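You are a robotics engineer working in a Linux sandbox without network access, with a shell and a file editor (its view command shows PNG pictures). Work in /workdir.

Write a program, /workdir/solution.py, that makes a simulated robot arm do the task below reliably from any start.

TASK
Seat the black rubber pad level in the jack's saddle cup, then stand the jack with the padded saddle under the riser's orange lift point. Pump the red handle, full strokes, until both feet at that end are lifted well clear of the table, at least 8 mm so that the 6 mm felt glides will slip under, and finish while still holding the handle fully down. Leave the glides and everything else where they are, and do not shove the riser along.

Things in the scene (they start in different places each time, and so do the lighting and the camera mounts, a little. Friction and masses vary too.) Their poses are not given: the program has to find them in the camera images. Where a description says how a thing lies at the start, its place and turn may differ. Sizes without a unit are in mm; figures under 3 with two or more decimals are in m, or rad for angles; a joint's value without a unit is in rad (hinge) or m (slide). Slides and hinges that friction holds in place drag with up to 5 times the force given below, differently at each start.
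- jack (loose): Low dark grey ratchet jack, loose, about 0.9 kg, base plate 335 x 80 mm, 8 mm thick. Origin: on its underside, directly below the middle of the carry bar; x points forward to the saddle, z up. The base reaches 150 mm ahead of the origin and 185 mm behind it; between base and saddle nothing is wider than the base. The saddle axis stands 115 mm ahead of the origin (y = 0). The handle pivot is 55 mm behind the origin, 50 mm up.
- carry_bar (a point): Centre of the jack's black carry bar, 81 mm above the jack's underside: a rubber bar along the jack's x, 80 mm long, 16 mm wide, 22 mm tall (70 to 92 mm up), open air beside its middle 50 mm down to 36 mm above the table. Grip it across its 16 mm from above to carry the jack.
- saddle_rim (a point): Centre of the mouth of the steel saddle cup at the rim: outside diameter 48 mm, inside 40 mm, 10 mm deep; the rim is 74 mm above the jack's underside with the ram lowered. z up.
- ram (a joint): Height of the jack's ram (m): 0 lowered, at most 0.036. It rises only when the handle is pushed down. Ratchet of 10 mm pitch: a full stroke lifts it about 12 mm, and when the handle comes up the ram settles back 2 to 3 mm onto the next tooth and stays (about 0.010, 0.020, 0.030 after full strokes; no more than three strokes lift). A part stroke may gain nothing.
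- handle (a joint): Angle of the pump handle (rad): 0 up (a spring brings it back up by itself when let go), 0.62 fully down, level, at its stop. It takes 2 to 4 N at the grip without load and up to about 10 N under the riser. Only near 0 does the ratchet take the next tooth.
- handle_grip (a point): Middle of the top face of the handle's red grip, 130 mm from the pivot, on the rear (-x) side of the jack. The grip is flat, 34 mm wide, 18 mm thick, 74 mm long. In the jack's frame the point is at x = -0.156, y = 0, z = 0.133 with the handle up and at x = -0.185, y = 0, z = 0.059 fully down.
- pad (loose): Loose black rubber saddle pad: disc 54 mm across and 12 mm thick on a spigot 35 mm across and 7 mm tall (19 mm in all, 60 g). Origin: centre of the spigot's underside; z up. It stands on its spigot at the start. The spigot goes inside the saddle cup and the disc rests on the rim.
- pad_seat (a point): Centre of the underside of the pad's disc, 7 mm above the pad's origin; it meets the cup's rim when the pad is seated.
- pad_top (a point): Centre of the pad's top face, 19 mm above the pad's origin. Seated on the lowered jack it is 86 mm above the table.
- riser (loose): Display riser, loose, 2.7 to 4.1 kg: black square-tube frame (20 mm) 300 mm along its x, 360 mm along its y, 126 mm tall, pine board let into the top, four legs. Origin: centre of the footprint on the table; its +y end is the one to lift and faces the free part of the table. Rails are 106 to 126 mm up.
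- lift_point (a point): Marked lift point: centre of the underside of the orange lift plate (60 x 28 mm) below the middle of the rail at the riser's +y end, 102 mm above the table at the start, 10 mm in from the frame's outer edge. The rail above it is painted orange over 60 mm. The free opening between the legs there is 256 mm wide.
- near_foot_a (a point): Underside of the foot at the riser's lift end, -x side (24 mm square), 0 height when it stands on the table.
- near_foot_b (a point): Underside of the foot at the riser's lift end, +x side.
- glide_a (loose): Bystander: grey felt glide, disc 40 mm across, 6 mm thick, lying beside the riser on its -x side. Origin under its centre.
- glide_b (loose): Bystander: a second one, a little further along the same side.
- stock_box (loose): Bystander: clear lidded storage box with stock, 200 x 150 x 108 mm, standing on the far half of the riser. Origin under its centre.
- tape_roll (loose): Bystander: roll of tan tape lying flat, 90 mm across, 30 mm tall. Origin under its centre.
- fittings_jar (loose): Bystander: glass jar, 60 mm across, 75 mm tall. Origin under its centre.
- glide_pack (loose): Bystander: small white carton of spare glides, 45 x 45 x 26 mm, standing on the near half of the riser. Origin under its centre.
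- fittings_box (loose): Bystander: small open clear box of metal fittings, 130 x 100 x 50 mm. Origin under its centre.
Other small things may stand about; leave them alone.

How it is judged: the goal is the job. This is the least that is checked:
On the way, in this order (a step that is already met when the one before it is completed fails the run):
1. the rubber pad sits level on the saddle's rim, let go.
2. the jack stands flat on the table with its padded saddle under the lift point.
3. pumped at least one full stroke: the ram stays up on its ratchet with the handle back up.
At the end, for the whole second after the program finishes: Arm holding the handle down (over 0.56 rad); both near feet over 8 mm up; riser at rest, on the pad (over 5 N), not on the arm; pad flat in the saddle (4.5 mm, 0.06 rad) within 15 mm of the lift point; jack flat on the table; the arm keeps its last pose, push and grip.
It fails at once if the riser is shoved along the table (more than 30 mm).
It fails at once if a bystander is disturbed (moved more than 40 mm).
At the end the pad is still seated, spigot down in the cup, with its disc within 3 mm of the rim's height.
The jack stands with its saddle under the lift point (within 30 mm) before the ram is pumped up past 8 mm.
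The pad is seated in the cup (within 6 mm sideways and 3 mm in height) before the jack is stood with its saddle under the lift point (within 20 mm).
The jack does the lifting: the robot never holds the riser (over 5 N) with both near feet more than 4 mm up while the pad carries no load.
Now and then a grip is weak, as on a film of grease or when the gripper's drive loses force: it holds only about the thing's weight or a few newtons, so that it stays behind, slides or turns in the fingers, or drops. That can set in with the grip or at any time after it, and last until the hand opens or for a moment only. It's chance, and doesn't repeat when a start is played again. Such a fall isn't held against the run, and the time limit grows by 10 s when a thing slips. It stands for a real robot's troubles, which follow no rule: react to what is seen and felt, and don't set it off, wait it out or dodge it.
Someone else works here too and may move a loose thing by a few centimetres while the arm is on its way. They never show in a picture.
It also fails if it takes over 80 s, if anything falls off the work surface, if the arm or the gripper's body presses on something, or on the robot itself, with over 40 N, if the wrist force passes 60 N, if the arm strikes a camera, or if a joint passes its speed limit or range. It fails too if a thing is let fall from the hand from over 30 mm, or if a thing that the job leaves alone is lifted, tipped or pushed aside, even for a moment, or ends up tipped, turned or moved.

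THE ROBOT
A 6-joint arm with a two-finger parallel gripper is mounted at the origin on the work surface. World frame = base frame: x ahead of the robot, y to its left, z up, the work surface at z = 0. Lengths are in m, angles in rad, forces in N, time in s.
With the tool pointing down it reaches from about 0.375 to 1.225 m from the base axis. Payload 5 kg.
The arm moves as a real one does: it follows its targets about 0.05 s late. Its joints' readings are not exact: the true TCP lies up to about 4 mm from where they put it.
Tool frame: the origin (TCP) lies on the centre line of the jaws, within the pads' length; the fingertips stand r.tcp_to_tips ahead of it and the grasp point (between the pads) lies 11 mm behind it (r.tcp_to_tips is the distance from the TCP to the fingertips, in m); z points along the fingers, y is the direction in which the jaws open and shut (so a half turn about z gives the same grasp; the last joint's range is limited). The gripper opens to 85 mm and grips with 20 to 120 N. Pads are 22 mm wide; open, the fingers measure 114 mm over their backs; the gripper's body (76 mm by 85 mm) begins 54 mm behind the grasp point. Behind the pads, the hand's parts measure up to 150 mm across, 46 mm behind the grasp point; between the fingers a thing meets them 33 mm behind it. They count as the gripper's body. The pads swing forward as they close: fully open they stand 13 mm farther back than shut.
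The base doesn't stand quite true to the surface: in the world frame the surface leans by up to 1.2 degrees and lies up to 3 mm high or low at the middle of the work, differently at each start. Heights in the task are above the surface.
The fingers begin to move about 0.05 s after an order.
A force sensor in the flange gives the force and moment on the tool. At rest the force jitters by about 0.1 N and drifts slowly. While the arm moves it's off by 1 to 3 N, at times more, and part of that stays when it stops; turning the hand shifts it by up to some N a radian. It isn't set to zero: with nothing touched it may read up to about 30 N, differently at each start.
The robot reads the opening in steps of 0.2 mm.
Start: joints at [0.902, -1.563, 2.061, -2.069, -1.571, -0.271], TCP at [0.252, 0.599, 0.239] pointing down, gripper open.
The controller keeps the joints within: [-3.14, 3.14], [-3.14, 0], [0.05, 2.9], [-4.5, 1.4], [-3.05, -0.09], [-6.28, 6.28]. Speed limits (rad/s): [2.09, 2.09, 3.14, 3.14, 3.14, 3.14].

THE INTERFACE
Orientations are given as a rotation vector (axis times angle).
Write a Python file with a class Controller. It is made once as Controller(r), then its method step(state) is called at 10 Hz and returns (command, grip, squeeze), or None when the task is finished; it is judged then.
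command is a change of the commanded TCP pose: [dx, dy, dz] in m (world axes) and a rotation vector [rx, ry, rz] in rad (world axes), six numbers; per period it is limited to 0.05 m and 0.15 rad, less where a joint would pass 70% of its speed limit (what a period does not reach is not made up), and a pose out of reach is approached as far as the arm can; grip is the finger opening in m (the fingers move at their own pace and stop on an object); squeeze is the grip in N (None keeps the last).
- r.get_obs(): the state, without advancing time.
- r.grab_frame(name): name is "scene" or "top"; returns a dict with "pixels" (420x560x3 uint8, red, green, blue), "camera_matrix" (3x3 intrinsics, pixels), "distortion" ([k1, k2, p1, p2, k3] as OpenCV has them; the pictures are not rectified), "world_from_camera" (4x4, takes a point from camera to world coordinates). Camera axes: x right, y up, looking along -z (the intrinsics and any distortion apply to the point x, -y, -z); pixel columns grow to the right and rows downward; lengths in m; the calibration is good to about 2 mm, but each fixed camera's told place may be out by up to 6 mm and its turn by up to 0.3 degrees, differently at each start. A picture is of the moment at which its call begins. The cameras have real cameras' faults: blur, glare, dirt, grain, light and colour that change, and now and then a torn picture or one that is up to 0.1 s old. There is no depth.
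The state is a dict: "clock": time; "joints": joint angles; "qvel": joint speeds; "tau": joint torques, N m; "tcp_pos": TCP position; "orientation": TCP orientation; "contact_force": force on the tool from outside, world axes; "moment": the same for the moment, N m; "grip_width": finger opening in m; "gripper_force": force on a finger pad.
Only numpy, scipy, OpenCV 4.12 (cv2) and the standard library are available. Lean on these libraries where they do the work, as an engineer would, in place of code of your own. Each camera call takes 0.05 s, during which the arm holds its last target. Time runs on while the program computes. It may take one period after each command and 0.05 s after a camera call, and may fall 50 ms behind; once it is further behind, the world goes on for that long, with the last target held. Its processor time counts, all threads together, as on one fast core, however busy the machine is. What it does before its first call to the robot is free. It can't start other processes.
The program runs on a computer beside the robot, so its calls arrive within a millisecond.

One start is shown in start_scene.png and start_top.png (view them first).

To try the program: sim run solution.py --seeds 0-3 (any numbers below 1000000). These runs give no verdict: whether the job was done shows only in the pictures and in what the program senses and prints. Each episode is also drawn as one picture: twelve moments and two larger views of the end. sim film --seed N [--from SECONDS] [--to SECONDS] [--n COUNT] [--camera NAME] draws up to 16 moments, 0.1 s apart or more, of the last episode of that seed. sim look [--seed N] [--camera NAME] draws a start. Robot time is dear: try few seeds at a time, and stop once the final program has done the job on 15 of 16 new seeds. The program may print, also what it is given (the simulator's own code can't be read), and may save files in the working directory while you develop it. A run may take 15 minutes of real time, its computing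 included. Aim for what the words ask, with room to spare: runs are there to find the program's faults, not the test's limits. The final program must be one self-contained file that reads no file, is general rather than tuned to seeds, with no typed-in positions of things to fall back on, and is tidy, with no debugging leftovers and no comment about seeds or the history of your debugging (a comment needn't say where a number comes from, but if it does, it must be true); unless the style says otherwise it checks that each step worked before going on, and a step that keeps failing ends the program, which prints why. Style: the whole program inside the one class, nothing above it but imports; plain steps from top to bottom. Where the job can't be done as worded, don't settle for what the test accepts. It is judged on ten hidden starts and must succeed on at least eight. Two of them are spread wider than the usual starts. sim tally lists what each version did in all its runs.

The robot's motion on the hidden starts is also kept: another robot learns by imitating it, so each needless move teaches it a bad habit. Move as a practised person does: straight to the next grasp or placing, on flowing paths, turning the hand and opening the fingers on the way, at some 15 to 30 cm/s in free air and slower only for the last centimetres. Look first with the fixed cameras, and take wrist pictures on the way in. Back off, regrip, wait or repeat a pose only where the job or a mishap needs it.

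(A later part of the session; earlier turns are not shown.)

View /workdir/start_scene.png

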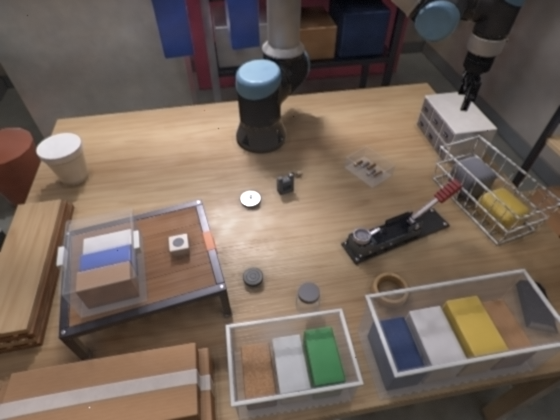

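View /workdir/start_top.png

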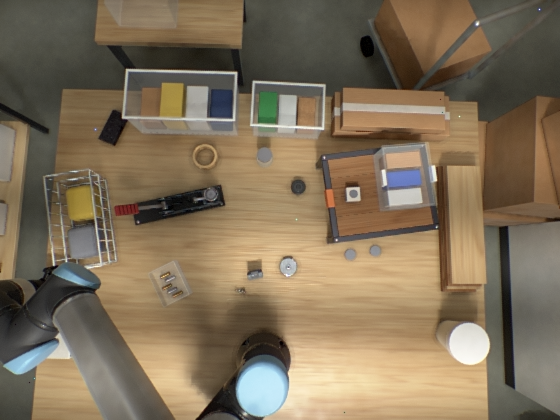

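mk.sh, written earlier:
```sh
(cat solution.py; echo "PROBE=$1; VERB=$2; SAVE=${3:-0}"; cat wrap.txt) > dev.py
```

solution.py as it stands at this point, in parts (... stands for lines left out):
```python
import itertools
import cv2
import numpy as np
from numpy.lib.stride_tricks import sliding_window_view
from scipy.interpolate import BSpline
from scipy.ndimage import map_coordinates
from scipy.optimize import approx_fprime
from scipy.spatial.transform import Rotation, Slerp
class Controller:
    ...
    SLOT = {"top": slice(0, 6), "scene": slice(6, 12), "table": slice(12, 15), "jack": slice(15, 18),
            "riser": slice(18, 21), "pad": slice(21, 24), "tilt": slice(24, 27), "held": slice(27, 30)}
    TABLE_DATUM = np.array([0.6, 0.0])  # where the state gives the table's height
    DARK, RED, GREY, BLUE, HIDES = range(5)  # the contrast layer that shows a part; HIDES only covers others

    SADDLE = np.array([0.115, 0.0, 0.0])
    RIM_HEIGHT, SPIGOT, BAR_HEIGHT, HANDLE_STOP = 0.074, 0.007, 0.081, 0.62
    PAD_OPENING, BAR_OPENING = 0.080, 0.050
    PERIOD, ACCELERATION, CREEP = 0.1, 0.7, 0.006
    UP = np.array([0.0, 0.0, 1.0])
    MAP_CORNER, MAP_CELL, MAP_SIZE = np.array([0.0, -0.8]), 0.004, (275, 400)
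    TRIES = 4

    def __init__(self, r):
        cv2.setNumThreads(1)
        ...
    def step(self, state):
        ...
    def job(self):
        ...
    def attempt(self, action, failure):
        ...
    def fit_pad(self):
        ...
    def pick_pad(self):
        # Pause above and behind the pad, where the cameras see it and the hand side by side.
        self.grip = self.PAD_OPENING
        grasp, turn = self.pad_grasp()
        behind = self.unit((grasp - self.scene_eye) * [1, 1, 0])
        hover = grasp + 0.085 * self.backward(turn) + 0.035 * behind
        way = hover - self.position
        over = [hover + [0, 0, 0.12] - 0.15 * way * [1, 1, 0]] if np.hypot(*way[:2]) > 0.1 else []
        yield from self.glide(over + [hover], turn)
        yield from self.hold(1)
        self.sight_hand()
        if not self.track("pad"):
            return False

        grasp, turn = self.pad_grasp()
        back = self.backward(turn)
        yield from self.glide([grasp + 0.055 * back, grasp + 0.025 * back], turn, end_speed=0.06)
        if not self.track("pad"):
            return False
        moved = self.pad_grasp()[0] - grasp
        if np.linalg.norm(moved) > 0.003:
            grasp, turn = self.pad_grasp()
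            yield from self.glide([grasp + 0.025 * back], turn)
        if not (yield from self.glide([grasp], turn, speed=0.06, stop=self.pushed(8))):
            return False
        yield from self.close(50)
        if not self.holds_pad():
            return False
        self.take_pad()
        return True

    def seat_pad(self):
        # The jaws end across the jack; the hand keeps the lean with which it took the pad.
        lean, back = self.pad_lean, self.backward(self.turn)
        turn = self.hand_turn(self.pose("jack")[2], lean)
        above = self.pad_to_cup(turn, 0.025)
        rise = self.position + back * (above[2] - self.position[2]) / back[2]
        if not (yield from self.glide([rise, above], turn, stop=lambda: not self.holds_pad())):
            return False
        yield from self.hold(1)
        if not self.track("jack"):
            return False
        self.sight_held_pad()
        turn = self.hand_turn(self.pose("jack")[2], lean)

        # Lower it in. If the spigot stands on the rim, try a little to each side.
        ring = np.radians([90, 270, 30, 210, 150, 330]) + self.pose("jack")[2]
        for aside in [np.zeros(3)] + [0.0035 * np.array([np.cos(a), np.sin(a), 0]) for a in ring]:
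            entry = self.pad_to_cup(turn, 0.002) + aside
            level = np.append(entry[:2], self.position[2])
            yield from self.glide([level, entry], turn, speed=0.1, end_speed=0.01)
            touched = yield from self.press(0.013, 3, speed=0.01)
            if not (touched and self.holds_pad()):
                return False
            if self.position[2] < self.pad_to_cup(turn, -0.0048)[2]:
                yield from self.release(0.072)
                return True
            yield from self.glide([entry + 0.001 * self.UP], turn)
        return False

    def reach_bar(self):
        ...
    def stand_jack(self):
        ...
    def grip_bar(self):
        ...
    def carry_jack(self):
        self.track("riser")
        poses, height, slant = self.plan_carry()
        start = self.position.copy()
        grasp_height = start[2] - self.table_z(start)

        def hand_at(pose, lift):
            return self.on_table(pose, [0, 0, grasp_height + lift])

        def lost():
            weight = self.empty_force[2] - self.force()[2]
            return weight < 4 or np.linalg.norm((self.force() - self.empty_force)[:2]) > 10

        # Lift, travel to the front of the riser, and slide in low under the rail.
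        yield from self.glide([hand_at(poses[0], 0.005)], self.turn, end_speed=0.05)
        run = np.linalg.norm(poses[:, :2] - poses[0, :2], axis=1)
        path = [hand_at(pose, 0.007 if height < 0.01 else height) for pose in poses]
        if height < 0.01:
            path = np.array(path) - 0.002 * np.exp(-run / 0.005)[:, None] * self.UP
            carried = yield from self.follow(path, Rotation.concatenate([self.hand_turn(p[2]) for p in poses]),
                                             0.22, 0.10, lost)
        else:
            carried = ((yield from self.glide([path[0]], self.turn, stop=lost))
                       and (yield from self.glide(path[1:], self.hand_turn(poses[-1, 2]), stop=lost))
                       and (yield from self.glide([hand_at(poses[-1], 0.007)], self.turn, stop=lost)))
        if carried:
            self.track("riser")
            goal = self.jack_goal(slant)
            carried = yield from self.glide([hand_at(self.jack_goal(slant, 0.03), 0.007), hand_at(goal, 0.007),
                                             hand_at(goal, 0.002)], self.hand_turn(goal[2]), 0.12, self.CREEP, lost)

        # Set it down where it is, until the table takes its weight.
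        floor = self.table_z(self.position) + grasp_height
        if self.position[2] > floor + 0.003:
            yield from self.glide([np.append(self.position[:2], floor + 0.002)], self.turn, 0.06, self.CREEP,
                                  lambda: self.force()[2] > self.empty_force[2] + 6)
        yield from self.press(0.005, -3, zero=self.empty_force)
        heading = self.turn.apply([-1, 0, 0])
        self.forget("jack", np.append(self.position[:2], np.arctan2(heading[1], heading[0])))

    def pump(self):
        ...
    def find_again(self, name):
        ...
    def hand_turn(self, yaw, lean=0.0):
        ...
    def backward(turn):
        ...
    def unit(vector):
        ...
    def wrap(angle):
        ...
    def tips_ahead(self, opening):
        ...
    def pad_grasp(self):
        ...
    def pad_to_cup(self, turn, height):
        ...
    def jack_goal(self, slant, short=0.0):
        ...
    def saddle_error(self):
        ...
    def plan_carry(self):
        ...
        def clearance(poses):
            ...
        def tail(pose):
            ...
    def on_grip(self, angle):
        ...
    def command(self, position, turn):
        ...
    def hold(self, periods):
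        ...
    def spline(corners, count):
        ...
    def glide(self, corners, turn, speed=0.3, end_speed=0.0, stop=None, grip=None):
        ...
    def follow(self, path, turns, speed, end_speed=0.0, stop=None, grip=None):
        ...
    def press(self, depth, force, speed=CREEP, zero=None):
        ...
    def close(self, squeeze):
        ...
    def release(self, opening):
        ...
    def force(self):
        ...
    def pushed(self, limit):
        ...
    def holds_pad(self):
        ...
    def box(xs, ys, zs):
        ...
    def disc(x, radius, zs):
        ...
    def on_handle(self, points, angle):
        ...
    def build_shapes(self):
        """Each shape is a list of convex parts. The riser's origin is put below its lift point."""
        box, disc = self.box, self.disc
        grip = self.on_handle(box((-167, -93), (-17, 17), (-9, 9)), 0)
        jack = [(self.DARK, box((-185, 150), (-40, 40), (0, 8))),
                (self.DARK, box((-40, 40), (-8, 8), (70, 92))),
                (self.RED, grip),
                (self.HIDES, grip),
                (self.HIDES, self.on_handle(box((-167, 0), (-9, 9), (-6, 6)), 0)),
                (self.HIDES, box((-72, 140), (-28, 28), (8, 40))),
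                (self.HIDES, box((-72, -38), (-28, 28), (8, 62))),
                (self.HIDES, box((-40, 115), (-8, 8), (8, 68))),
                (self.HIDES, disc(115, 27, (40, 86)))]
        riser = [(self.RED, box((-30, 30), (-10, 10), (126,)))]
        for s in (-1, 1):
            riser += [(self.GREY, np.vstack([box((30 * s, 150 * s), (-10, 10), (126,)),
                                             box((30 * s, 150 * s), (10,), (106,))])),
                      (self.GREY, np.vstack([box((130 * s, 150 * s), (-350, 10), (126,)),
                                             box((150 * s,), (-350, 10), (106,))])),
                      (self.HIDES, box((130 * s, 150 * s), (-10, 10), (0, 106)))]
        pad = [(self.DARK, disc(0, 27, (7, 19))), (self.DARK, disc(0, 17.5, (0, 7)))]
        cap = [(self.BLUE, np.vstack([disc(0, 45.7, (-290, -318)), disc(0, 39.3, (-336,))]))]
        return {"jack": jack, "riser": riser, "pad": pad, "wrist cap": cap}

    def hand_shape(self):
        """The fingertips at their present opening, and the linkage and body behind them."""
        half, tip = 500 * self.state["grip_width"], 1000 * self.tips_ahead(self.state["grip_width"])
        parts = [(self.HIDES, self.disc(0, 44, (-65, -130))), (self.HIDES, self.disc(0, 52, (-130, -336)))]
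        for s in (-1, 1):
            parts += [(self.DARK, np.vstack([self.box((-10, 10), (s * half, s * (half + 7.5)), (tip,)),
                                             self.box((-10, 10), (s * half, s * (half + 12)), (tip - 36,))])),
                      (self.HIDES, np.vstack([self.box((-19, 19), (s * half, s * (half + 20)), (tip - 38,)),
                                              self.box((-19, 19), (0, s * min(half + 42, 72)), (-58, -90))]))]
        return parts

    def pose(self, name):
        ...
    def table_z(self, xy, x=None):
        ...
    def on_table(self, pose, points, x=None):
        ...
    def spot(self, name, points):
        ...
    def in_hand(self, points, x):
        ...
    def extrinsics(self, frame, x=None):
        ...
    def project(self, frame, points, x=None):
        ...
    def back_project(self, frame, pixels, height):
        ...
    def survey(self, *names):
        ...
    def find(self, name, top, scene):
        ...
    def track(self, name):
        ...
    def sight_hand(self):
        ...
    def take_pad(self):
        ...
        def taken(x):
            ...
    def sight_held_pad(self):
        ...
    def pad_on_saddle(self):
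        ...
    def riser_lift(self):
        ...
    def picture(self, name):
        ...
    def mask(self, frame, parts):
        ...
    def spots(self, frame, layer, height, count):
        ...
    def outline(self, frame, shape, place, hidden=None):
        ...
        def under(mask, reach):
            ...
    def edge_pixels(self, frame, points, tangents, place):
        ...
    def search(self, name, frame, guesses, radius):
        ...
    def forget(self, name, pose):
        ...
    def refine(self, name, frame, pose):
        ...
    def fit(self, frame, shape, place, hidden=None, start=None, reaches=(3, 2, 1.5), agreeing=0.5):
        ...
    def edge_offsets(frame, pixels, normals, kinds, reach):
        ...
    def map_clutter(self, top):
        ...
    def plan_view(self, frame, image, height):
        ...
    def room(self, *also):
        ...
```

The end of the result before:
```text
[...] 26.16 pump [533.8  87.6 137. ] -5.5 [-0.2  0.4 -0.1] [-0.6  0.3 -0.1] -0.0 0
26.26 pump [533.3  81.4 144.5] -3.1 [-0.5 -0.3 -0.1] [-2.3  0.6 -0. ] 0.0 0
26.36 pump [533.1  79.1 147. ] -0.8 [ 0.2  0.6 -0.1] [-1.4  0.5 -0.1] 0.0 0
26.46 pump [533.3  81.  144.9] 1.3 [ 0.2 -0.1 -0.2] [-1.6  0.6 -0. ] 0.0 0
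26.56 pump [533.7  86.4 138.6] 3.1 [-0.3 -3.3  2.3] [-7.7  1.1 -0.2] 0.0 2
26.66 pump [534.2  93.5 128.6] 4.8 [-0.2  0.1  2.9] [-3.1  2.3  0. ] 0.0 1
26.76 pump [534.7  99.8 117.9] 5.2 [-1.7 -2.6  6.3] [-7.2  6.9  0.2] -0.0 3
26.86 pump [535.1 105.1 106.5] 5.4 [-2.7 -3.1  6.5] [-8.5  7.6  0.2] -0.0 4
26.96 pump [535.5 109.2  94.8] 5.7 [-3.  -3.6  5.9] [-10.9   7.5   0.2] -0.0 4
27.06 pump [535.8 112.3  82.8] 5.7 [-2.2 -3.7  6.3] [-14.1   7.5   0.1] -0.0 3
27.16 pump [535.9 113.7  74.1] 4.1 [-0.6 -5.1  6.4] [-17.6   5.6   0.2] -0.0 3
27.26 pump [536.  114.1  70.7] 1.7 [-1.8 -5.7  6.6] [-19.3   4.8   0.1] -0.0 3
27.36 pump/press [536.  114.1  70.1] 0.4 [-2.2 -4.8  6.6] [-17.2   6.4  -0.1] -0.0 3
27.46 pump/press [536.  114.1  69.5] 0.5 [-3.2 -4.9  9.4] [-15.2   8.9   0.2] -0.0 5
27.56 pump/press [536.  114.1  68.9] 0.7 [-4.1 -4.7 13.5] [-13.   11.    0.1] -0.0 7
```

```bash
cd /workdir; cat > sh.py <<'E'
import sys,pickle,cv2,numpy as np
from solution import Controller
np.set_printoptions(precision=1,suppress=True,linewidth=220)
class R:
    tcp_to_tips=.008
    def get_obs(s): return s.o
    def grab_frame(s,n): return s.f
ims=[]
for arg in sys.argv[1:]:
    key,idx=arg.split(':'); log,calls,truth,xe=pickle.load(open(f'data/r_{key}.pkl','rb'))
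    r=R(); r.o=calls[0][1]; c=Controller(r)
    for i in map(int,idx.split(',')):
        n,o,f,x,cov=calls[i]; c.x=calls[i+1][3] if i+1<len(calls) else xe; r.o=o; r.f=f; fr=c.picture(n)
        print(i,n,round(o['clock'],1),c.x[:15]*1000,c.x[24:]*1000)
        u,v=c.project(fr,o['tcp_pos'][None])[0].astype(int); S=6; H=40
        im=cv2.resize(cv2.getRectSubPix((255*(f['pixels'][:,:,::-1]/255)**.7).astype(np.uint8),(2*H+1,2*H+1),(int(u),int(v))),None,fx=S,fy=S,interpolation=cv2.INTER_CUBIC)
        for sh,pl in [(c.hand_shape(),lambda p:c.in_hand(p,c.x))]+[(c.shapes[m],lambda p,m=m:c.spot(m,p)) for m in('jack','riser','pad')]:
            pts=c.outline(fr,sh,pl)[0]
            for q in c.project(fr,pl(pts)) if len(pts) else []: cv2.circle(im,tuple(np.int32((q-[u-H,v-H]+.5)*S)),1,(0,255,0),-1)
        ims.append(im)
ims+=[ims[0]*0]*(-len(ims)%4); cv2.imwrite('z.png',np.vstack([np.hstack(ims[i:i+4]) for i in range(0,len(ims),4)]))
E
python3 sh.py 4afb:1,2,3,5,6,7,9 f953:1,2,3,4,6,7,9,12,14
```

View /workdir/z.png

```text
1 scene 0.1 [  0.3  -3.1   2.   -1.4  -1.4  -1.9  -0.5   3.2   3.8   0.8   1.5   0.9  -3.8 -13.5   7. ] [0. 0. 0. 0. 0. 0.]
2 top 3.4 [  4.8  -5.9   2.   -1.9  -2.1  -1.8   3.8   0.8   4.4   0.1   0.3   1.3  -3.7 -12.2   6.5] [-1.5 -2.5  0.   0.   0.   0. ]
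3 scene 3.5 [  4.9  -5.7   2.4  -2.5  -1.3  -1.8   3.1   0.2   4.5   0.1   0.8   1.5  -3.1 -12.5   6.7] [-0.8 -3.9  0.1  0.   0.   0. ]
5 scene 4.2 [  4.9  -5.6   2.4  -2.6  -1.3  -1.8   3.1   0.2   4.5   0.2   0.7   1.5  -3.1 -12.6   6.7] [-0.8 -3.9  0.1  0.5 -0.   9. ]
6 scene 7.6 [  4.9  -5.7   2.5  -2.3  -1.1  -1.9   3.    0.2   4.3   0.5   1.    1.4  -3.  -12.8   7. ] [-1.2 -4.5  0.5  0.7  0.   9. ]
7 scene 8.9 [  4.9  -5.6   2.2  -2.4  -1.1  -2.3   2.9   0.3   4.3   0.5   1.    1.7  -3.1 -13.5   7.3] [-1.2 -4.4  0.5  0.7  0.   9. ]
9 scene 13.7 [  4.7  -5.7   2.4  -2.1  -1.   -2.    3.    0.4   4.2   1.1   1.5   2.   -2.8 -14.1   7.8] [-1.6 -5.5  0.5  0.9  0.   8.6]
1 scene 0.1 [-4.   0.6 -2.   0.9  1.7 -0.7  4.4 -0.7  3.9 -1.5  0.5  0.6 -1.2  8.1 17.1] [0. 0. 0. 0. 0. 0.]
2 top 3.7 [-1.1 -2.1 -1.9  0.5  1.4 -0.5  7.  -3.   4.4 -2.2 -0.2  1.  -1.   8.8 16.5] [-1.5 -1.8 -0.1  0.   0.   0. ]
3 scene 3.7 [-1.4 -2.3 -1.6  0.7  2.2 -0.6  6.4 -2.5  3.7 -2.5  0.9  1.  -0.9  8.  16.6] [-1.5 -4.4 -0.   0.   0.   0. ]
4 scene 3.8 [-1.4 -2.3 -1.6  0.7  2.2 -0.6  6.4 -2.5  3.7 -2.5  0.9  1.  -0.9  7.9 16.7] [-1.5 -4.4 -0.   0.   0.   0. ]
6 scene 8.2 [-1.4 -2.2 -1.5  0.4  2.6 -0.8  6.2 -2.4  3.5 -3.   1.4  0.9 -0.9  7.5 16.2] [-0.9 -5.3 -0.4  2.6  0.  10.2]
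7 scene 9.9 [-1.4 -2.1 -1.8  0.3  2.4 -1.3  6.  -2.2  3.2 -3.   1.4  1.3 -0.5  7.  17.9] [-0.8 -5.1 -0.4  2.5  0.   9.9]
9 scene 17.1 [-1.4 -2.  -1.9  0.2  2.3 -1.6  6.  -2.1  3.2 -3.   1.4  1.3 -0.2  6.7 18.7] [-0.9 -4.9 -0.4  2.5  0.   9.7]
12 scene 20.9 [-1.4 -2.1 -1.6  0.2  2.5 -0.9  6.3 -2.5  3.4 -2.9  1.4  1.  -0.7  7.3 16.7] [-0.9 -5.3 -0.4  2.5  0.  10. ]
14 scene 27.6 [-1.4 -2.1 -1.5  0.2  2.6 -0.7  6.3 -2.5  3.5 -2.9  1.4  0.9 -0.8  7.6 16.2] [-0.9 -5.4 -0.4  2.5  0.  10.1]
```

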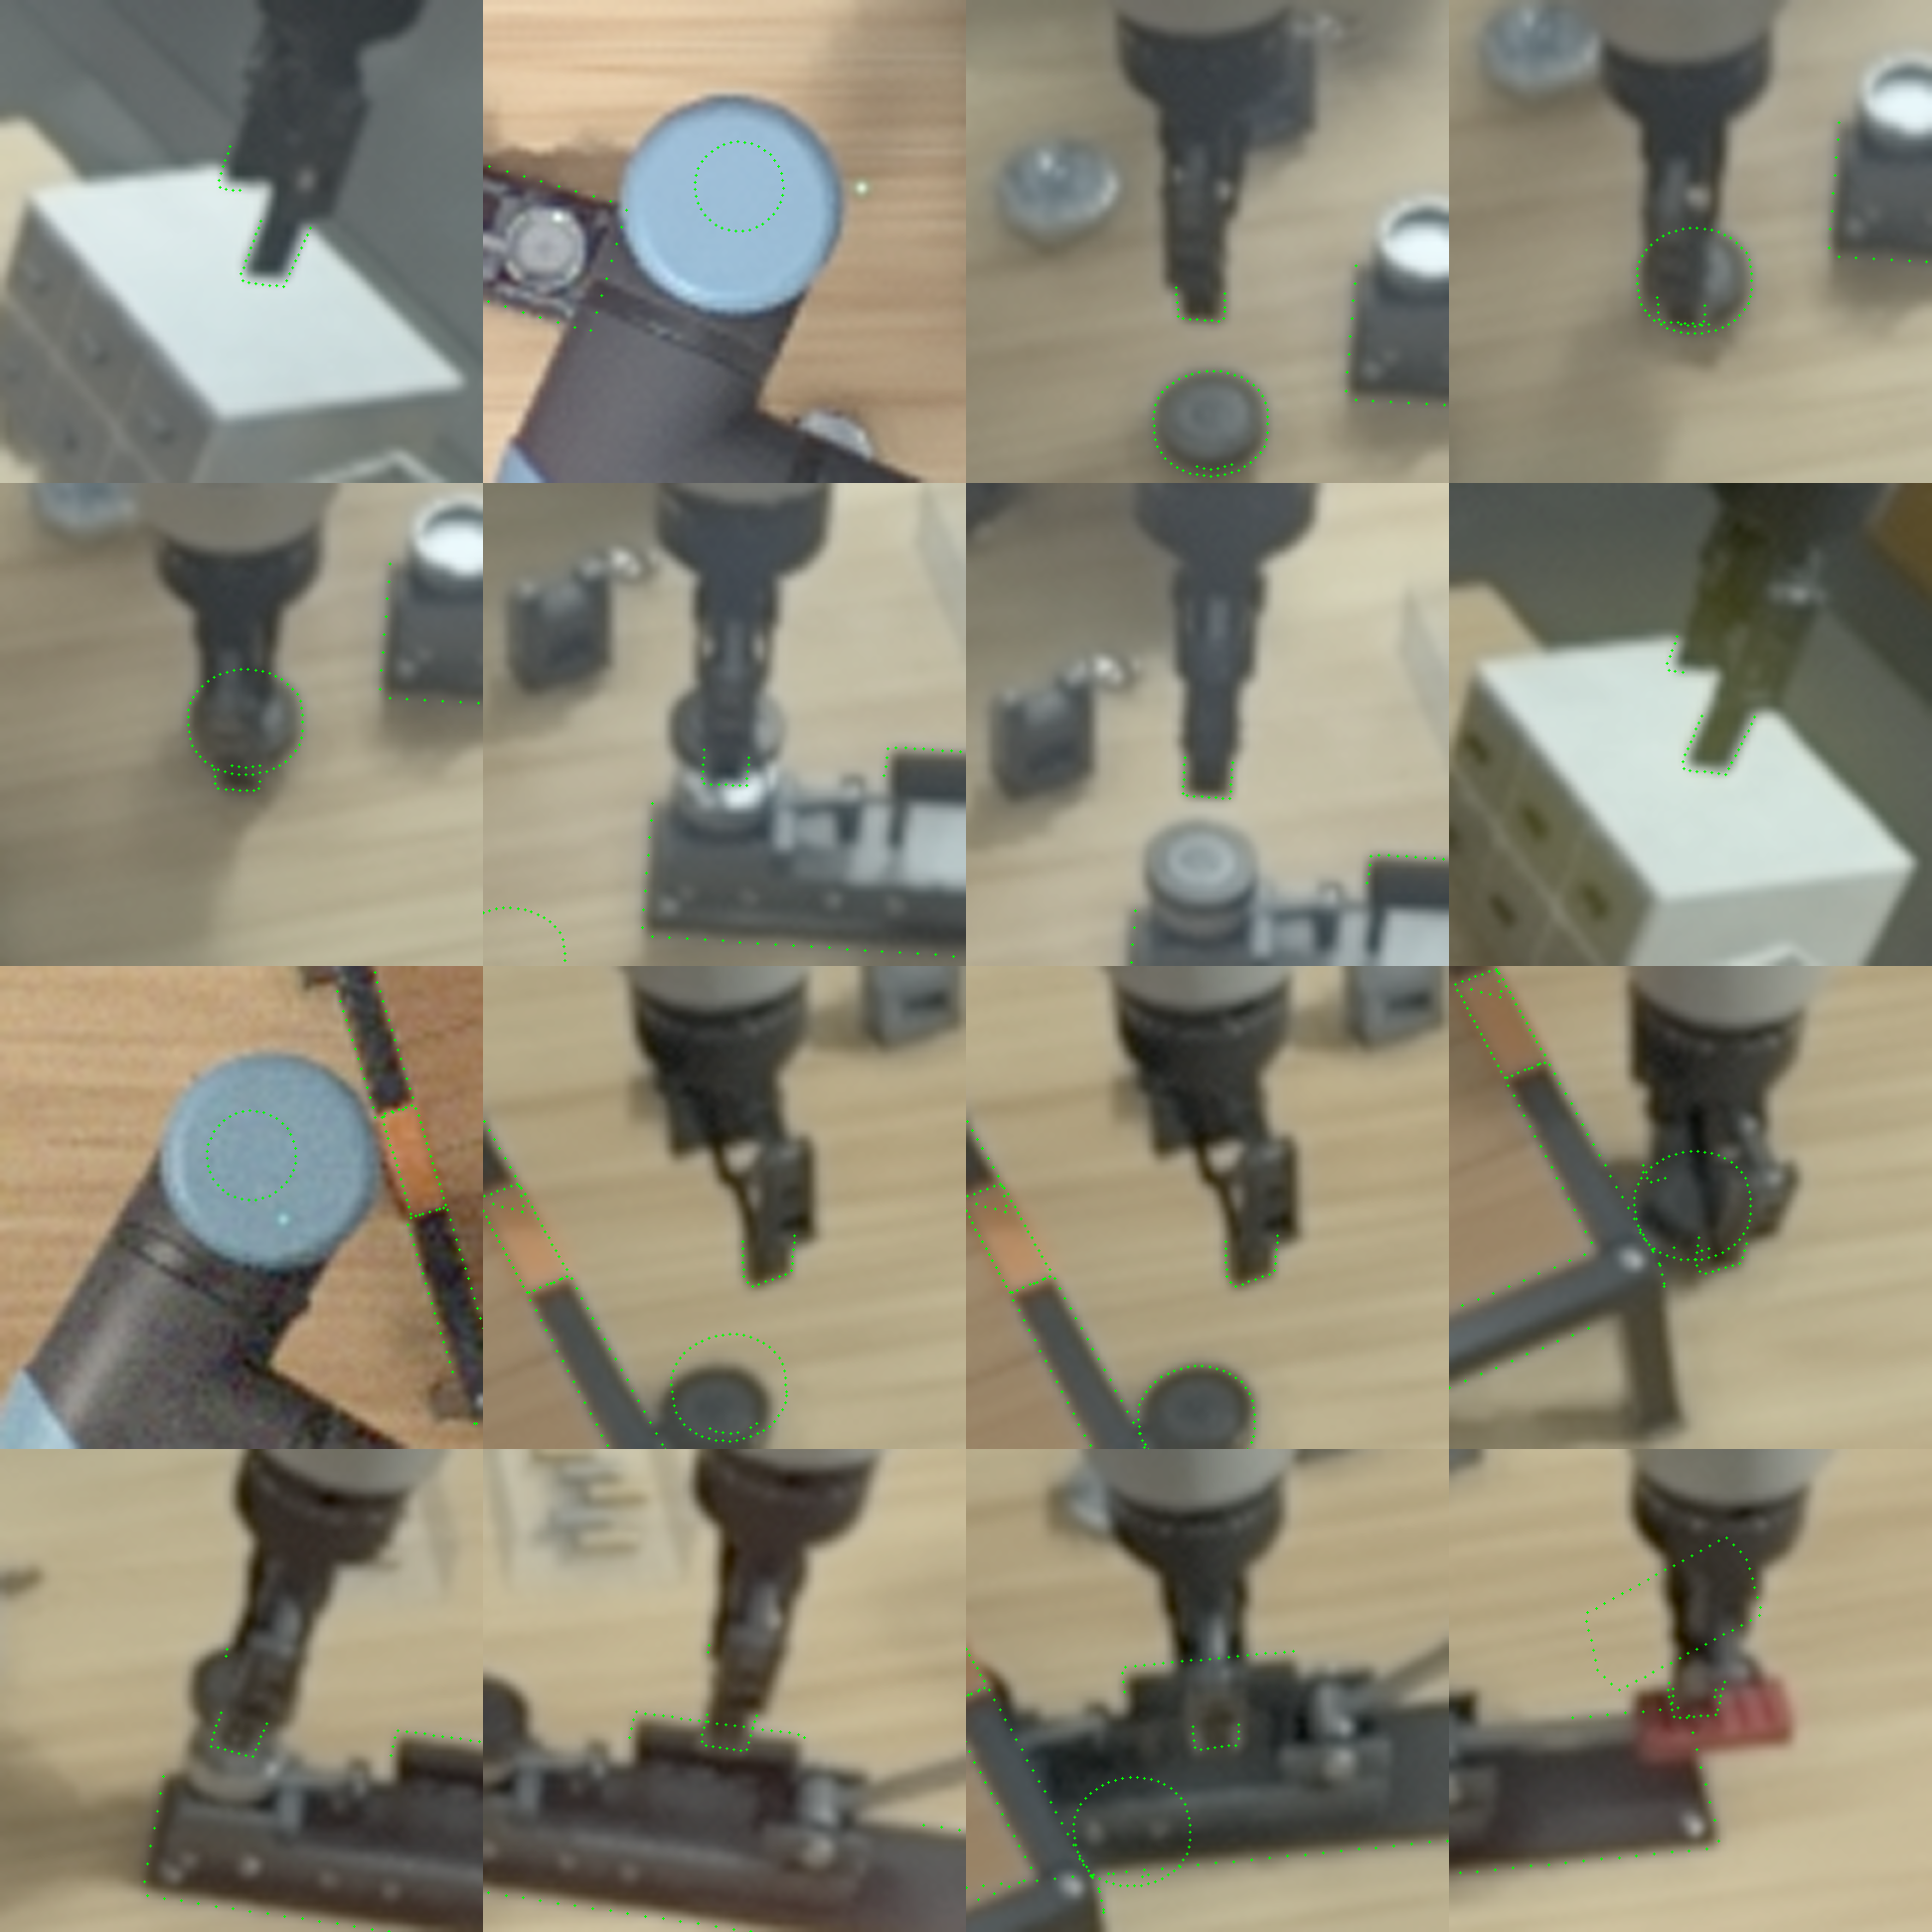

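```bash
cd /workdir; python3 - <<'E'
s=open('solution.py').read()
def rep(a,b):
    global s
    assert a in s,a
    s=s.replace(a,b)
rep("yield from self.close(50)","yield from self.close(30)")
rep("PERIOD, ACCELERATION, CREEP = 0.1, 0.7, 0.006","PERIOD, ACCELERATION, CREEP = 0.1, 0.7, 0.008")
rep("(-290, -318)), disc(0, 39.3, (-336,))","(-286, -314)), disc(0, 39.3, (-332,))")
rep("s * (half + 7.5)","s * (half + 5)")
a=s.index("        if carried:\n"); b=s.index("        heading = self.turn")
s=s[:a]+'''        if carried:
            self.track("riser")
            goal = self.jack_goal(slant)
            yield from self.glide([hand_at(self.jack_goal(slant, 0.03), 0.007), hand_at(goal, 0.007)],
                                  self.hand_turn(goal[2]), 0.12, stop=lost)

        # Set it down where it is, until the table takes its weight.
        yield from self.press(0.012, -3, zero=self.empty_force)
'''+s[b:]
rep("touched = yield from self.press(0.013, 3, speed=0.01)","touched = yield from self.press(0.013, 3)")
open('solution.py','w').write(s)
E
sh mk.sh 1 0; sim run dev.py --seeds 3-8
```

```text
seed 3: ran (25.67 s, 0.47 s of it while the program computed)
  peaks (forces smoothed over 0.04 s; joint_speed as a share of its limit): {'wrist_N': 49.6, 'joint_speed': 0.33}; upsets: ['pad was moved 25 mm at 2.5 s']
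  printed:
    3.8 track pad True [-12.9  21.1 -20.2] frame 4 1
    4.4 track pad True [ 12.1 -20.3   7.8] frame 5 1
    6.9 TOUCH tip above est table 6.7
    7.4 pick_pad FAILED
    7.4 find_again pad
    8.4 track pad True [-12.1  20.3 -26.5] frame 6 1
    8.4 fit_pad FAILED
    9.2 track pad True [  0.3   0.4 -27.6] frame 9 1
    9.9 track pad True [ 12.5 -19.6  18.6] frame 10 1
    12.2 TOUCH tip above est table 6.7
    12.7 pick_pad FAILED
    12.7 find_again pad
    13.7 track pad True [-12.6  19.3 -35.7] frame 11 1
    13.7 fit_pad FAILED
    15.2 track pad True [ 11.8 -18.3  -3.1] frame 15 1
    17.6 TOUCH tip above est table 6.7
    18.0 pick_pad FAILED
    18.0 find_again pad
    19.0 track pad True [-12.   18.2   2.2] frame 16 1
    19.0 fit_pad FAILED
    20.5 track pad True [ 12.5 -20.9   3.4] frame 20 1
    22.8 TOUCH tip above est table 6.9
    23.3 pick_pad FAILED
    23.3 find_again pad
    24.3 track pad True [-12.9  20.5  24.5] frame 21 1
    24.3 fit_pad FAILED
    Stopped: the pad could not be seated in the saddle
    key 7e9c
seed 4: ran (22.54 s, 0.44 s of it while the program computed)
  peaks (forces smoothed over 0.04 s; joint_speed as a share of its limit): {'wrist_N': 51.71, 'joint_speed': 0.45}
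  printed:
    3.3   fit failed scene 6 frame 3
    5.7 TOUCH tip above est table 7.6
    6.2 pick_pad FAILED
    6.2 find_again pad
    7.2 fit_pad FAILED
    10.5 TOUCH tip above est table 7.3
    10.9 pick_pad FAILED
    10.9 find_again pad
    11.8 fit_pad FAILED
    15.0 TOUCH tip above est table 7.1
    15.4 pick_pad FAILED
    15.4 find_again pad
    16.4 fit_pad FAILED
    19.7 TOUCH tip above est table 7.0
    20.2 pick_pad FAILED
    20.2 find_again pad
    21.2 fit_pad FAILED
    Stopped: the pad could not be seated in the saddle
    key e71b
seed 5: ran (26.02 s, 0.45 s of it while the program computed)
  peaks (forces smoothed over 0.04 s; joint_speed as a share of its limit): {'wrist_N': 64.38, 'joint_speed': 0.37}
  printed:
    4.4   fit failed scene 2 frame 5
    4.5 track pad True [ 0.3 -2.8 -3.5] frame 5 2
    6.5 TOUCH tip above est table 6.3
    9.7 pad depth -1.2 True lean 0.00
    10.2 pad depth 0.4 True lean 0.00
    10.8 pad depth 0.4 True lean 0.00
    12.2 pad depth -6.0 True lean 0.00
    16.6 CUP aim error [0.6 2.8] slop [3.9 4.7]
    22.6 carry_jack press True 7.2
    Stopped: the handle is blocked
    key 64bc
seed 6: stopped at 5.07 s: the force at the wrist passed 60 N (5.07 s, 0.46 s of it while the program computed)
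  peaks (forces smoothed over 0.04 s; joint_speed as a share of its limit): {'wrist_N': 64.06, 'joint_speed': 0.29}
  printed:
    3.5   fit failed scene 6 frame 3
    4.2 track pad True [18.2 -4.7 22.9] frame 5 1
    5.1 pick_pad FAILED
    5.1 find_again pad
seed 7: ran (22.17 s, 0.44 s of it while the program computed)
  peaks (forces smoothed over 0.04 s; joint_speed as a share of its limit): {'wrist_N': 60.4, 'joint_speed': 0.4}
  printed:
    6.1 TOUCH tip above est table 6.4
    9.5 pad depth -6.0 True lean 0.00
    13.3 CUP aim error [0.5 1.6] slop [2.8 4.3]
    18.9 carry_jack press True 8.0
    Stopped: the handle is blocked
    key e550
seed 8: stopped at 11.05 s: the force at the wrist passed 60 N (11.05 s, 0.42 s of it while the program computed)
  peaks (forces smoothed over 0.04 s; joint_speed as a share of its limit): {'wrist_N': 60.06, 'joint_speed': 0.31}; upsets: ['pad was moved 16 mm at 2.7 s']
  printed:
    3.4   fit failed scene 6 frame 3
    3.4 track pad True [ 8.9 12.7 18.3] frame 4 1
    4.2   fit failed scene 2 frame 5
    4.2 track pad True [4.6 4.8 7.8] frame 5 2
    6.2 TOUCH tip above est table 8.1
    6.7 pick_pad FAILED
    6.7 find_again pad
    7.7 track pad True [-4.1 -4.3 41.7] frame 7 1
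    7.7 fit_pad FAILED
    8.4   fit failed scene 6 frame 9
    10.7 TOUCH tip above est table 8.2
    11.0 pick_pad FAILED
    11.0 find_again pad
seed 3 drawn, picture: /workdir/pics/film_27_3.png
seed 4 drawn, picture: /workdir/pics/film_27_4.png
seed 5 drawn, picture: /workdir/pics/film_27_5.png
seed 6 drawn, picture: /workdir/pics/film_27_6.png
seed 7 drawn, picture: /workdir/pics/film_27_7.png
seed 8 drawn, picture: /workdir/pics/film_27_8.png
6 run
```

```bash
cd /workdir; ls data/r_*; cat > rep.py <<'E'
import sys,pickle,glob,cv2,numpy as np
from solution import Controller
np.set_printoptions(precision=1,suppress=True,linewidth=220)
class R:
    tcp_to_tips=.008
    def get_obs(s): return s.calls[s.i][1]
    def grab_frame(s,n):
        while s.calls[s.i][0]!=n: s.i+=1
        s.i+=1; return s.calls[s.i-1][2]
class C(Controller):
    def hand_shape(s):
        parts=Controller.hand_shape(s); half,tip=500*s.state['grip_width'],1000*s.tips_ahead(s.state['grip_width'])+s.G[1]
        for i,g in((2,-1),(4,1)): parts[i]=(s.DARK,np.vstack([s.box((-10,10),(g*half,g*(half+s.G[2])),(tip,)),s.box((-10,10),(g*half,g*(half+12)),(tip-36,))]))
        return parts
    def fit(s,*a,**k):
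        ok=Controller.fit(s,*a,**k); s.oks.append(int(ok)); return ok
runs=[]
for fn in sorted(glob.glob('data/r_*')):
    log,calls,truth,xe=pickle.load(open(fn,'rb'))
    if 'touch' not in truth: continue
    r=R(); r.calls=calls; r.i=0; c=C(r); c.G=[0,0,7.5]; c.oks=[]; c.survey('jack','riser','pad')
    runs.append((fn[7:11],c,r,r.i,c.x.copy(),c.cov.copy(),truth))
def go(G):
    print('G',G); T=[]
    for key,c,r,i,x,cov,truth in runs:
        c.G=G; r.i=i; c.x=x.copy(); c.cov=cov.copy(); c.oks=[]
        c.shapes['wrist cap']=[(c.BLUE,np.vstack([c.disc(0,45.7,(-290-G[0],-318-G[0])),c.disc(0,39.3,(-336-G[0],))]))]
        c.sight_hand(); c.track('pad'); x1=c.x.copy()
        c.state=truth['touch']; w=c.state['grip_width']; t=c.in_hand(np.array([[0,g*(w/2+.003),c.tips_ahead(w)] for g in(-1,1)]),c.x)
        e=1000*min(q[2]-c.table_z(q) for q in t); out=''
        if 'cup' in truth:
            r.i=next(j for j,k in enumerate(r.calls) if k[1]['grip_width']<.06); c.state=r.calls[r.i][1]; c.take_pad(); c.track('jack')
            from scipy.spatial.transform import Rotation
            aim=c.pad_to_cup(Rotation.from_rotvec(truth['seat'][0]['orientation']),-.007)
            out=np.r_[(aim-truth['cup'])[:2],aim[2]-truth['seat'][0]['tcp_pos'][2]]*1000
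        print(key,'touch %.1f'%e,'h %.1f'%(x1[12]*1000),'camz',x1[[2,8]]*1000,'tilt',x1[24:26]*1000,c.oks,out); T.append(e)
    print(np.mean(T),np.std(T))
if __name__=='__main__':
  for G in eval(sys.argv[1]): go(G)
E
OMP_NUM_THREADS=1 python3 rep.py "[[0,0,7.5],[4,4,7.5],[2,5,7.5],[6,3,7.5]]"
python3 - <<'E'
import pickle,numpy as np
for key,t in (('f953',3.0),('7e9c',2.5)):
    log,calls,_,_=pickle.load(open(f'data/r_{key}.pkl','rb')); o=min(log,key=lambda o:abs(o['clock']-t)); print(o['tcp_pos'],calls[2][3][21:23],np.linalg.norm(o['tcp_pos']-np.r_[calls[2][3][21:23],0]))
E
```

```text
data/r_4afb.pkl
data/r_64bc.pkl
data/r_7e9c.pkl
data/r_e550.pkl
data/r_e71b.pkl
data/r_f953.pkl
G [0, 0, 7.5]
4afb touch 3.6 h -3.1 camz [2.4 4.5] tilt [-0.8 -3.9] [1, 1, 1, 1] 
64bc touch 3.5 h -2.6 camz [4.1 0.3] tilt [-2.2 -4.1] [1, 1, 1, 1, 1, 1] [ 0.4  0.6 -1.3]
7e9c touch 3.8 h -2.4 camz [-1.6  2.1] tilt [-1.9 -3.6] [1, 1, 1, 1] 
e550 touch 3.3 h 0.9 camz [2.3 1.6] tilt [ 3.  -3.4] [1, 1, 1, 1, 1, 1] [-0.4  1.3 -1.5]
e71b touch 4.0 h -1.6 camz [ 0.7 -2.1] tilt [ 1.3 -4.3] [1, 1, 1, 1] 
f953 touch 4.3 h -0.9 camz [-1.6  3.7] tilt [-1.5 -4.4] [1, 1, 1, 1, 1, 1] [0.8 0.1 0.3]
3.7207270439292786 0.33577397850289653
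G [4, 4, 7.5]
4afb touch 1.3 h -0.7 camz [4.7 8.2] tilt [0.3 0.1] [1, 1, 1, 1] 
64bc touch 1.6 h -0.5 camz [6.  4.2] tilt [-2.1  0.2] [1, 1, 1, 1, 1, 1] [ 2.   0.3 -1.4]
7e9c touch 1.2 h 0.2 camz [0.8 6.1] tilt [-2.4  0.8] [1, 1, 1, 1] 
e550 touch 0.7 h 3.6 camz [4.8 5.8] tilt [3.8 0.9] [1, 1, 1, 1, 1, 1] [ 1.3  2.2 -1.5]
e71b touch 1.9 h 0.6 camz [2.8 1.2] tilt [ 1.6 -1.2] [1, 1, 1, 1] 
f953 touch 1.8 h 1.7 camz [0.8 7.8] tilt [-1.4  0.3] [1, 1, 1, 1, 1, 1] [3.9 1.2 0.1]
1.405099045365893 0.4011556551535473
G [2, 5, 7.5]
4afb touch 2.8 h -2.2 camz [3.2 6.8] tilt [0.2 0.2] [1, 1, 1, 1] 
64bc touch 2.9 h -1.9 camz [4.6 2.7] tilt [-2.2  0. ] [1, 1, 1, 1, 1, 1] [ 2.   0.3 -1.4]
7e9c touch 2.7 h -1.2 camz [-0.6  4.6] tilt [-2.2  0.7] [1, 1, 1, 1] 
e550 touch 2.2 h 2.1 camz [3.3 4.1] tilt [3.6 0.4] [1, 1, 1, 1, 1, 1] [ 1.2  2.1 -1.5]
e71b touch 3.3 h -0.7 camz [ 1.6 -0.3] tilt [ 1.5 -1.6] [1, 1, 1, 1] 
f953 touch 3.3 h 0.2 camz [-0.7  6.3] tilt [-1.4  0.1] [1, 1, 1, 1, 1, 1] [3.9 1.2 0. ]
2.864229643686586 0.35693945639597136
G [6, 3, 7.5]
4afb touch -0.2 h 0.8 camz [6.2 9.6] tilt [ 0.6 -0.2] [1, 1, 1, 1] 
64bc touch 0.2 h 0.8 camz [7.3 5.7] tilt [-2.   0.3] [1, 1, 1, 1, 1, 1] [ 2.   0.4 -1.4]
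7e9c touch -0.3 h 1.7 camz [2.3 7.7] tilt [-2.4  0.9] [1, 1, 1, 1] 
e550 touch -0.8 h 5.2 camz [6.3 7.4] tilt [3.7 1.1] [1, 1, 1, 1, 1, 1] [ 1.4  2.2 -1.4]
e71b touch 0.4 h 2.0 camz [4.1 2.4] tilt [ 1.8 -1.3] [1, 1, 1, 1] 
f953 touch 0.4 h 3.1 camz [2.2 9.3] tilt [-1.4  0.5] [1, 1, 1, 1, 1, 1] [3.7 1.2 0.1]
-0.07357338112811317 0.4376024547470825
[0.45662921 0.01486535 0.15336998] [ 0.52904027 -0.09240392] 0.2006798670305865
[0.42193282 0.15928884 0.18982278] [ 0.54569131 -0.0708222 ] 0.3229550193667325
```

```bash
cd /workdir; sed -i 's/(-290-G\[0\],-318-G\[0\])/(-G[3]-G[0],-318-G[0])/' rep.py; OMP_NUM_THREADS=1 python3 rep.py "[[0,0,7.5,312],[4,0,6,312],[5,0,5,290],[5,0,7.5,290],[5,0,4,305]]"
```

```text
G [0, 0, 7.5, 312]
4afb touch 3.7 h -3.2 camz [2.2 4.3] tilt [-0.8 -3.9] [1, 1, 1, 1] 
64bc touch 3.0 h -2.1 camz [4.4 0.7] tilt [-2.7 -3.8] [1, 1, 1, 1, 1, 1] [ 0.9  0.4 -1.3]
7e9c touch 3.0 h -1.4 camz [-0.9  3.4] tilt [-2.4 -2. ] [1, 1, 1, 1] 
e550 touch 3.0 h 1.1 camz [2.5 1.8] tilt [ 3.4 -3.3] [1, 1, 1, 1, 1, 1] [-0.3  1.3 -1.5]
e71b touch 4.0 h -1.5 camz [ 0.7 -2.1] tilt [ 1.  -4.3] [1, 1, 1, 1] 
f953 touch 3.5 h -0.0 camz [-1.   4.8] tilt [-1.7 -3. ] [1, 1, 1, 1, 1, 1] [1.4 0.2 0.4]
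3.358360206918855 0.39658403247446683
G [4, 0, 6, 312]
4afb touch 1.1 h -0.7 camz [4.7 7. ] tilt [-0.5 -3.2] [1, 1, 1, 1] 
64bc touch 0.4 h 0.5 camz [6.9 3.9] tilt [-3.3 -2.7] [1, 1, 1, 1, 1, 1] [ 1.   0.4 -1.2]
7e9c touch 0.4 h 1.2 camz [1.6 6.3] tilt [-2.1 -1.2] [1, 1, 1, 1] 
e550 touch 0.3 h 3.9 camz [5.2 5. ] tilt [ 4.4 -2.3] [1, 1, 1, 1, 1, 1] [-0.1  1.5 -1.5]
e71b touch 1.4 h 0.9 camz [3.  0.4] tilt [ 1.2 -3.6] [1, 1, 1, 1] 
f953 touch 0.8 h 2.7 camz [1.6 8.1] tilt [-1.1 -1.5] [1, 1, 1, 1, 1, 1] [1.9 0.4 0.3]
0.7217375792809232 0.44192708095511163
G [5, 0, 5, 290]
4afb touch -0.1 h 0.5 camz [5.9 8.3] tilt [-0.6 -2.9] [1, 1, 1, 1] 
64bc touch 0.1 h 0.7 camz [7.4 4.1] tilt [-2.2 -3.3] [1, 1, 1, 1, 1, 1] [ 0.3  0.7 -1.3]
7e9c touch 0.1 h 1.3 camz [2.  6.1] tilt [-2. -3.] [1, 1, 1, 1] 
e550 touch -0.4 h 4.6 camz [6.  5.9] tilt [ 4.8 -2.1] [1, 1, 1, 1, 1, 1] [-0.2  1.5 -1.5]
e71b touch 0.6 h 1.7 camz [3.8 1.3] tilt [ 1.7 -3.5] [1, 1, 1, 1] 
f953 touch 0.6 h 2.7 camz [1.9 7.6] tilt [-0.8 -3.6] [1, 1, 1, 1, 1, 1] [0.8 0.1 0.3]
0.14302229795842572 0.36286324520444263
G [5, 0, 7.5, 290]
4afb touch 0.3 h 0.2 camz [5.6 8.6] tilt [-0.1 -1.3] [1, 1, 1, 1] 
64bc touch 0.5 h 0.4 camz [7.  4.6] tilt [-2.2 -1.4] [1, 1, 1, 1, 1, 1] [ 1.4  0.5 -1.3]
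7e9c touch 0.4 h 1.1 camz [1.8 6.6] tilt [-2.2 -0.9] [1, 1, 1, 1] 
e550 touch -0.4 h 4.6 camz [5.8 6. ] tilt [ 3.6 -1.3] [1, 1, 1, 1, 1, 1] [ 0.5  1.8 -1.4]
e71b touch 0.8 h 1.5 camz [3.7 1.5] tilt [ 1.2 -2.6] [1, 1, 1, 1] 
f953 touch 0.9 h 2.5 camz [1.7 8.1] tilt [-1.2 -1.5] [1, 1, 1, 1, 1, 1] [2.3 0.7 0.2]
0.4221720461456358 0.42014839047506713
G [5, 0, 4, 305]
4afb touch 0.0 h 0.3 camz [5.7 7.7] tilt [-0.9 -4.1] [1, 1, 1, 1] 
64bc touch -0.4 h 1.2 camz [7.7 4.1] tilt [-2.7 -4.1] [1, 1, 1, 1, 1, 1] [ 0.1  0.6 -1.2]
7e9c touch -0.5 h 2.0 camz [2.5 6.6] tilt [-2.3 -2.8] [1, 1, 1, 1] 
e550 touch -0.6 h 4.7 camz [6.1 5.6] tilt [ 4.6 -3.1] [1, 1, 1, 1, 1, 1] [-0.8  1.2 -1.6]
e71b touch 0.4 h 1.8 camz [3.9 1.3] tilt [ 1.6 -3.9] [1, 1, 1, 1] 
f953 touch 0.0 h 3.3 camz [2.4 8.2] tilt [-1.  -3.3] [1, 1, 1, 1, 1, 1] [0.8 0.1 0.4]
-0.1704429996361356 0.36147858491851825
```

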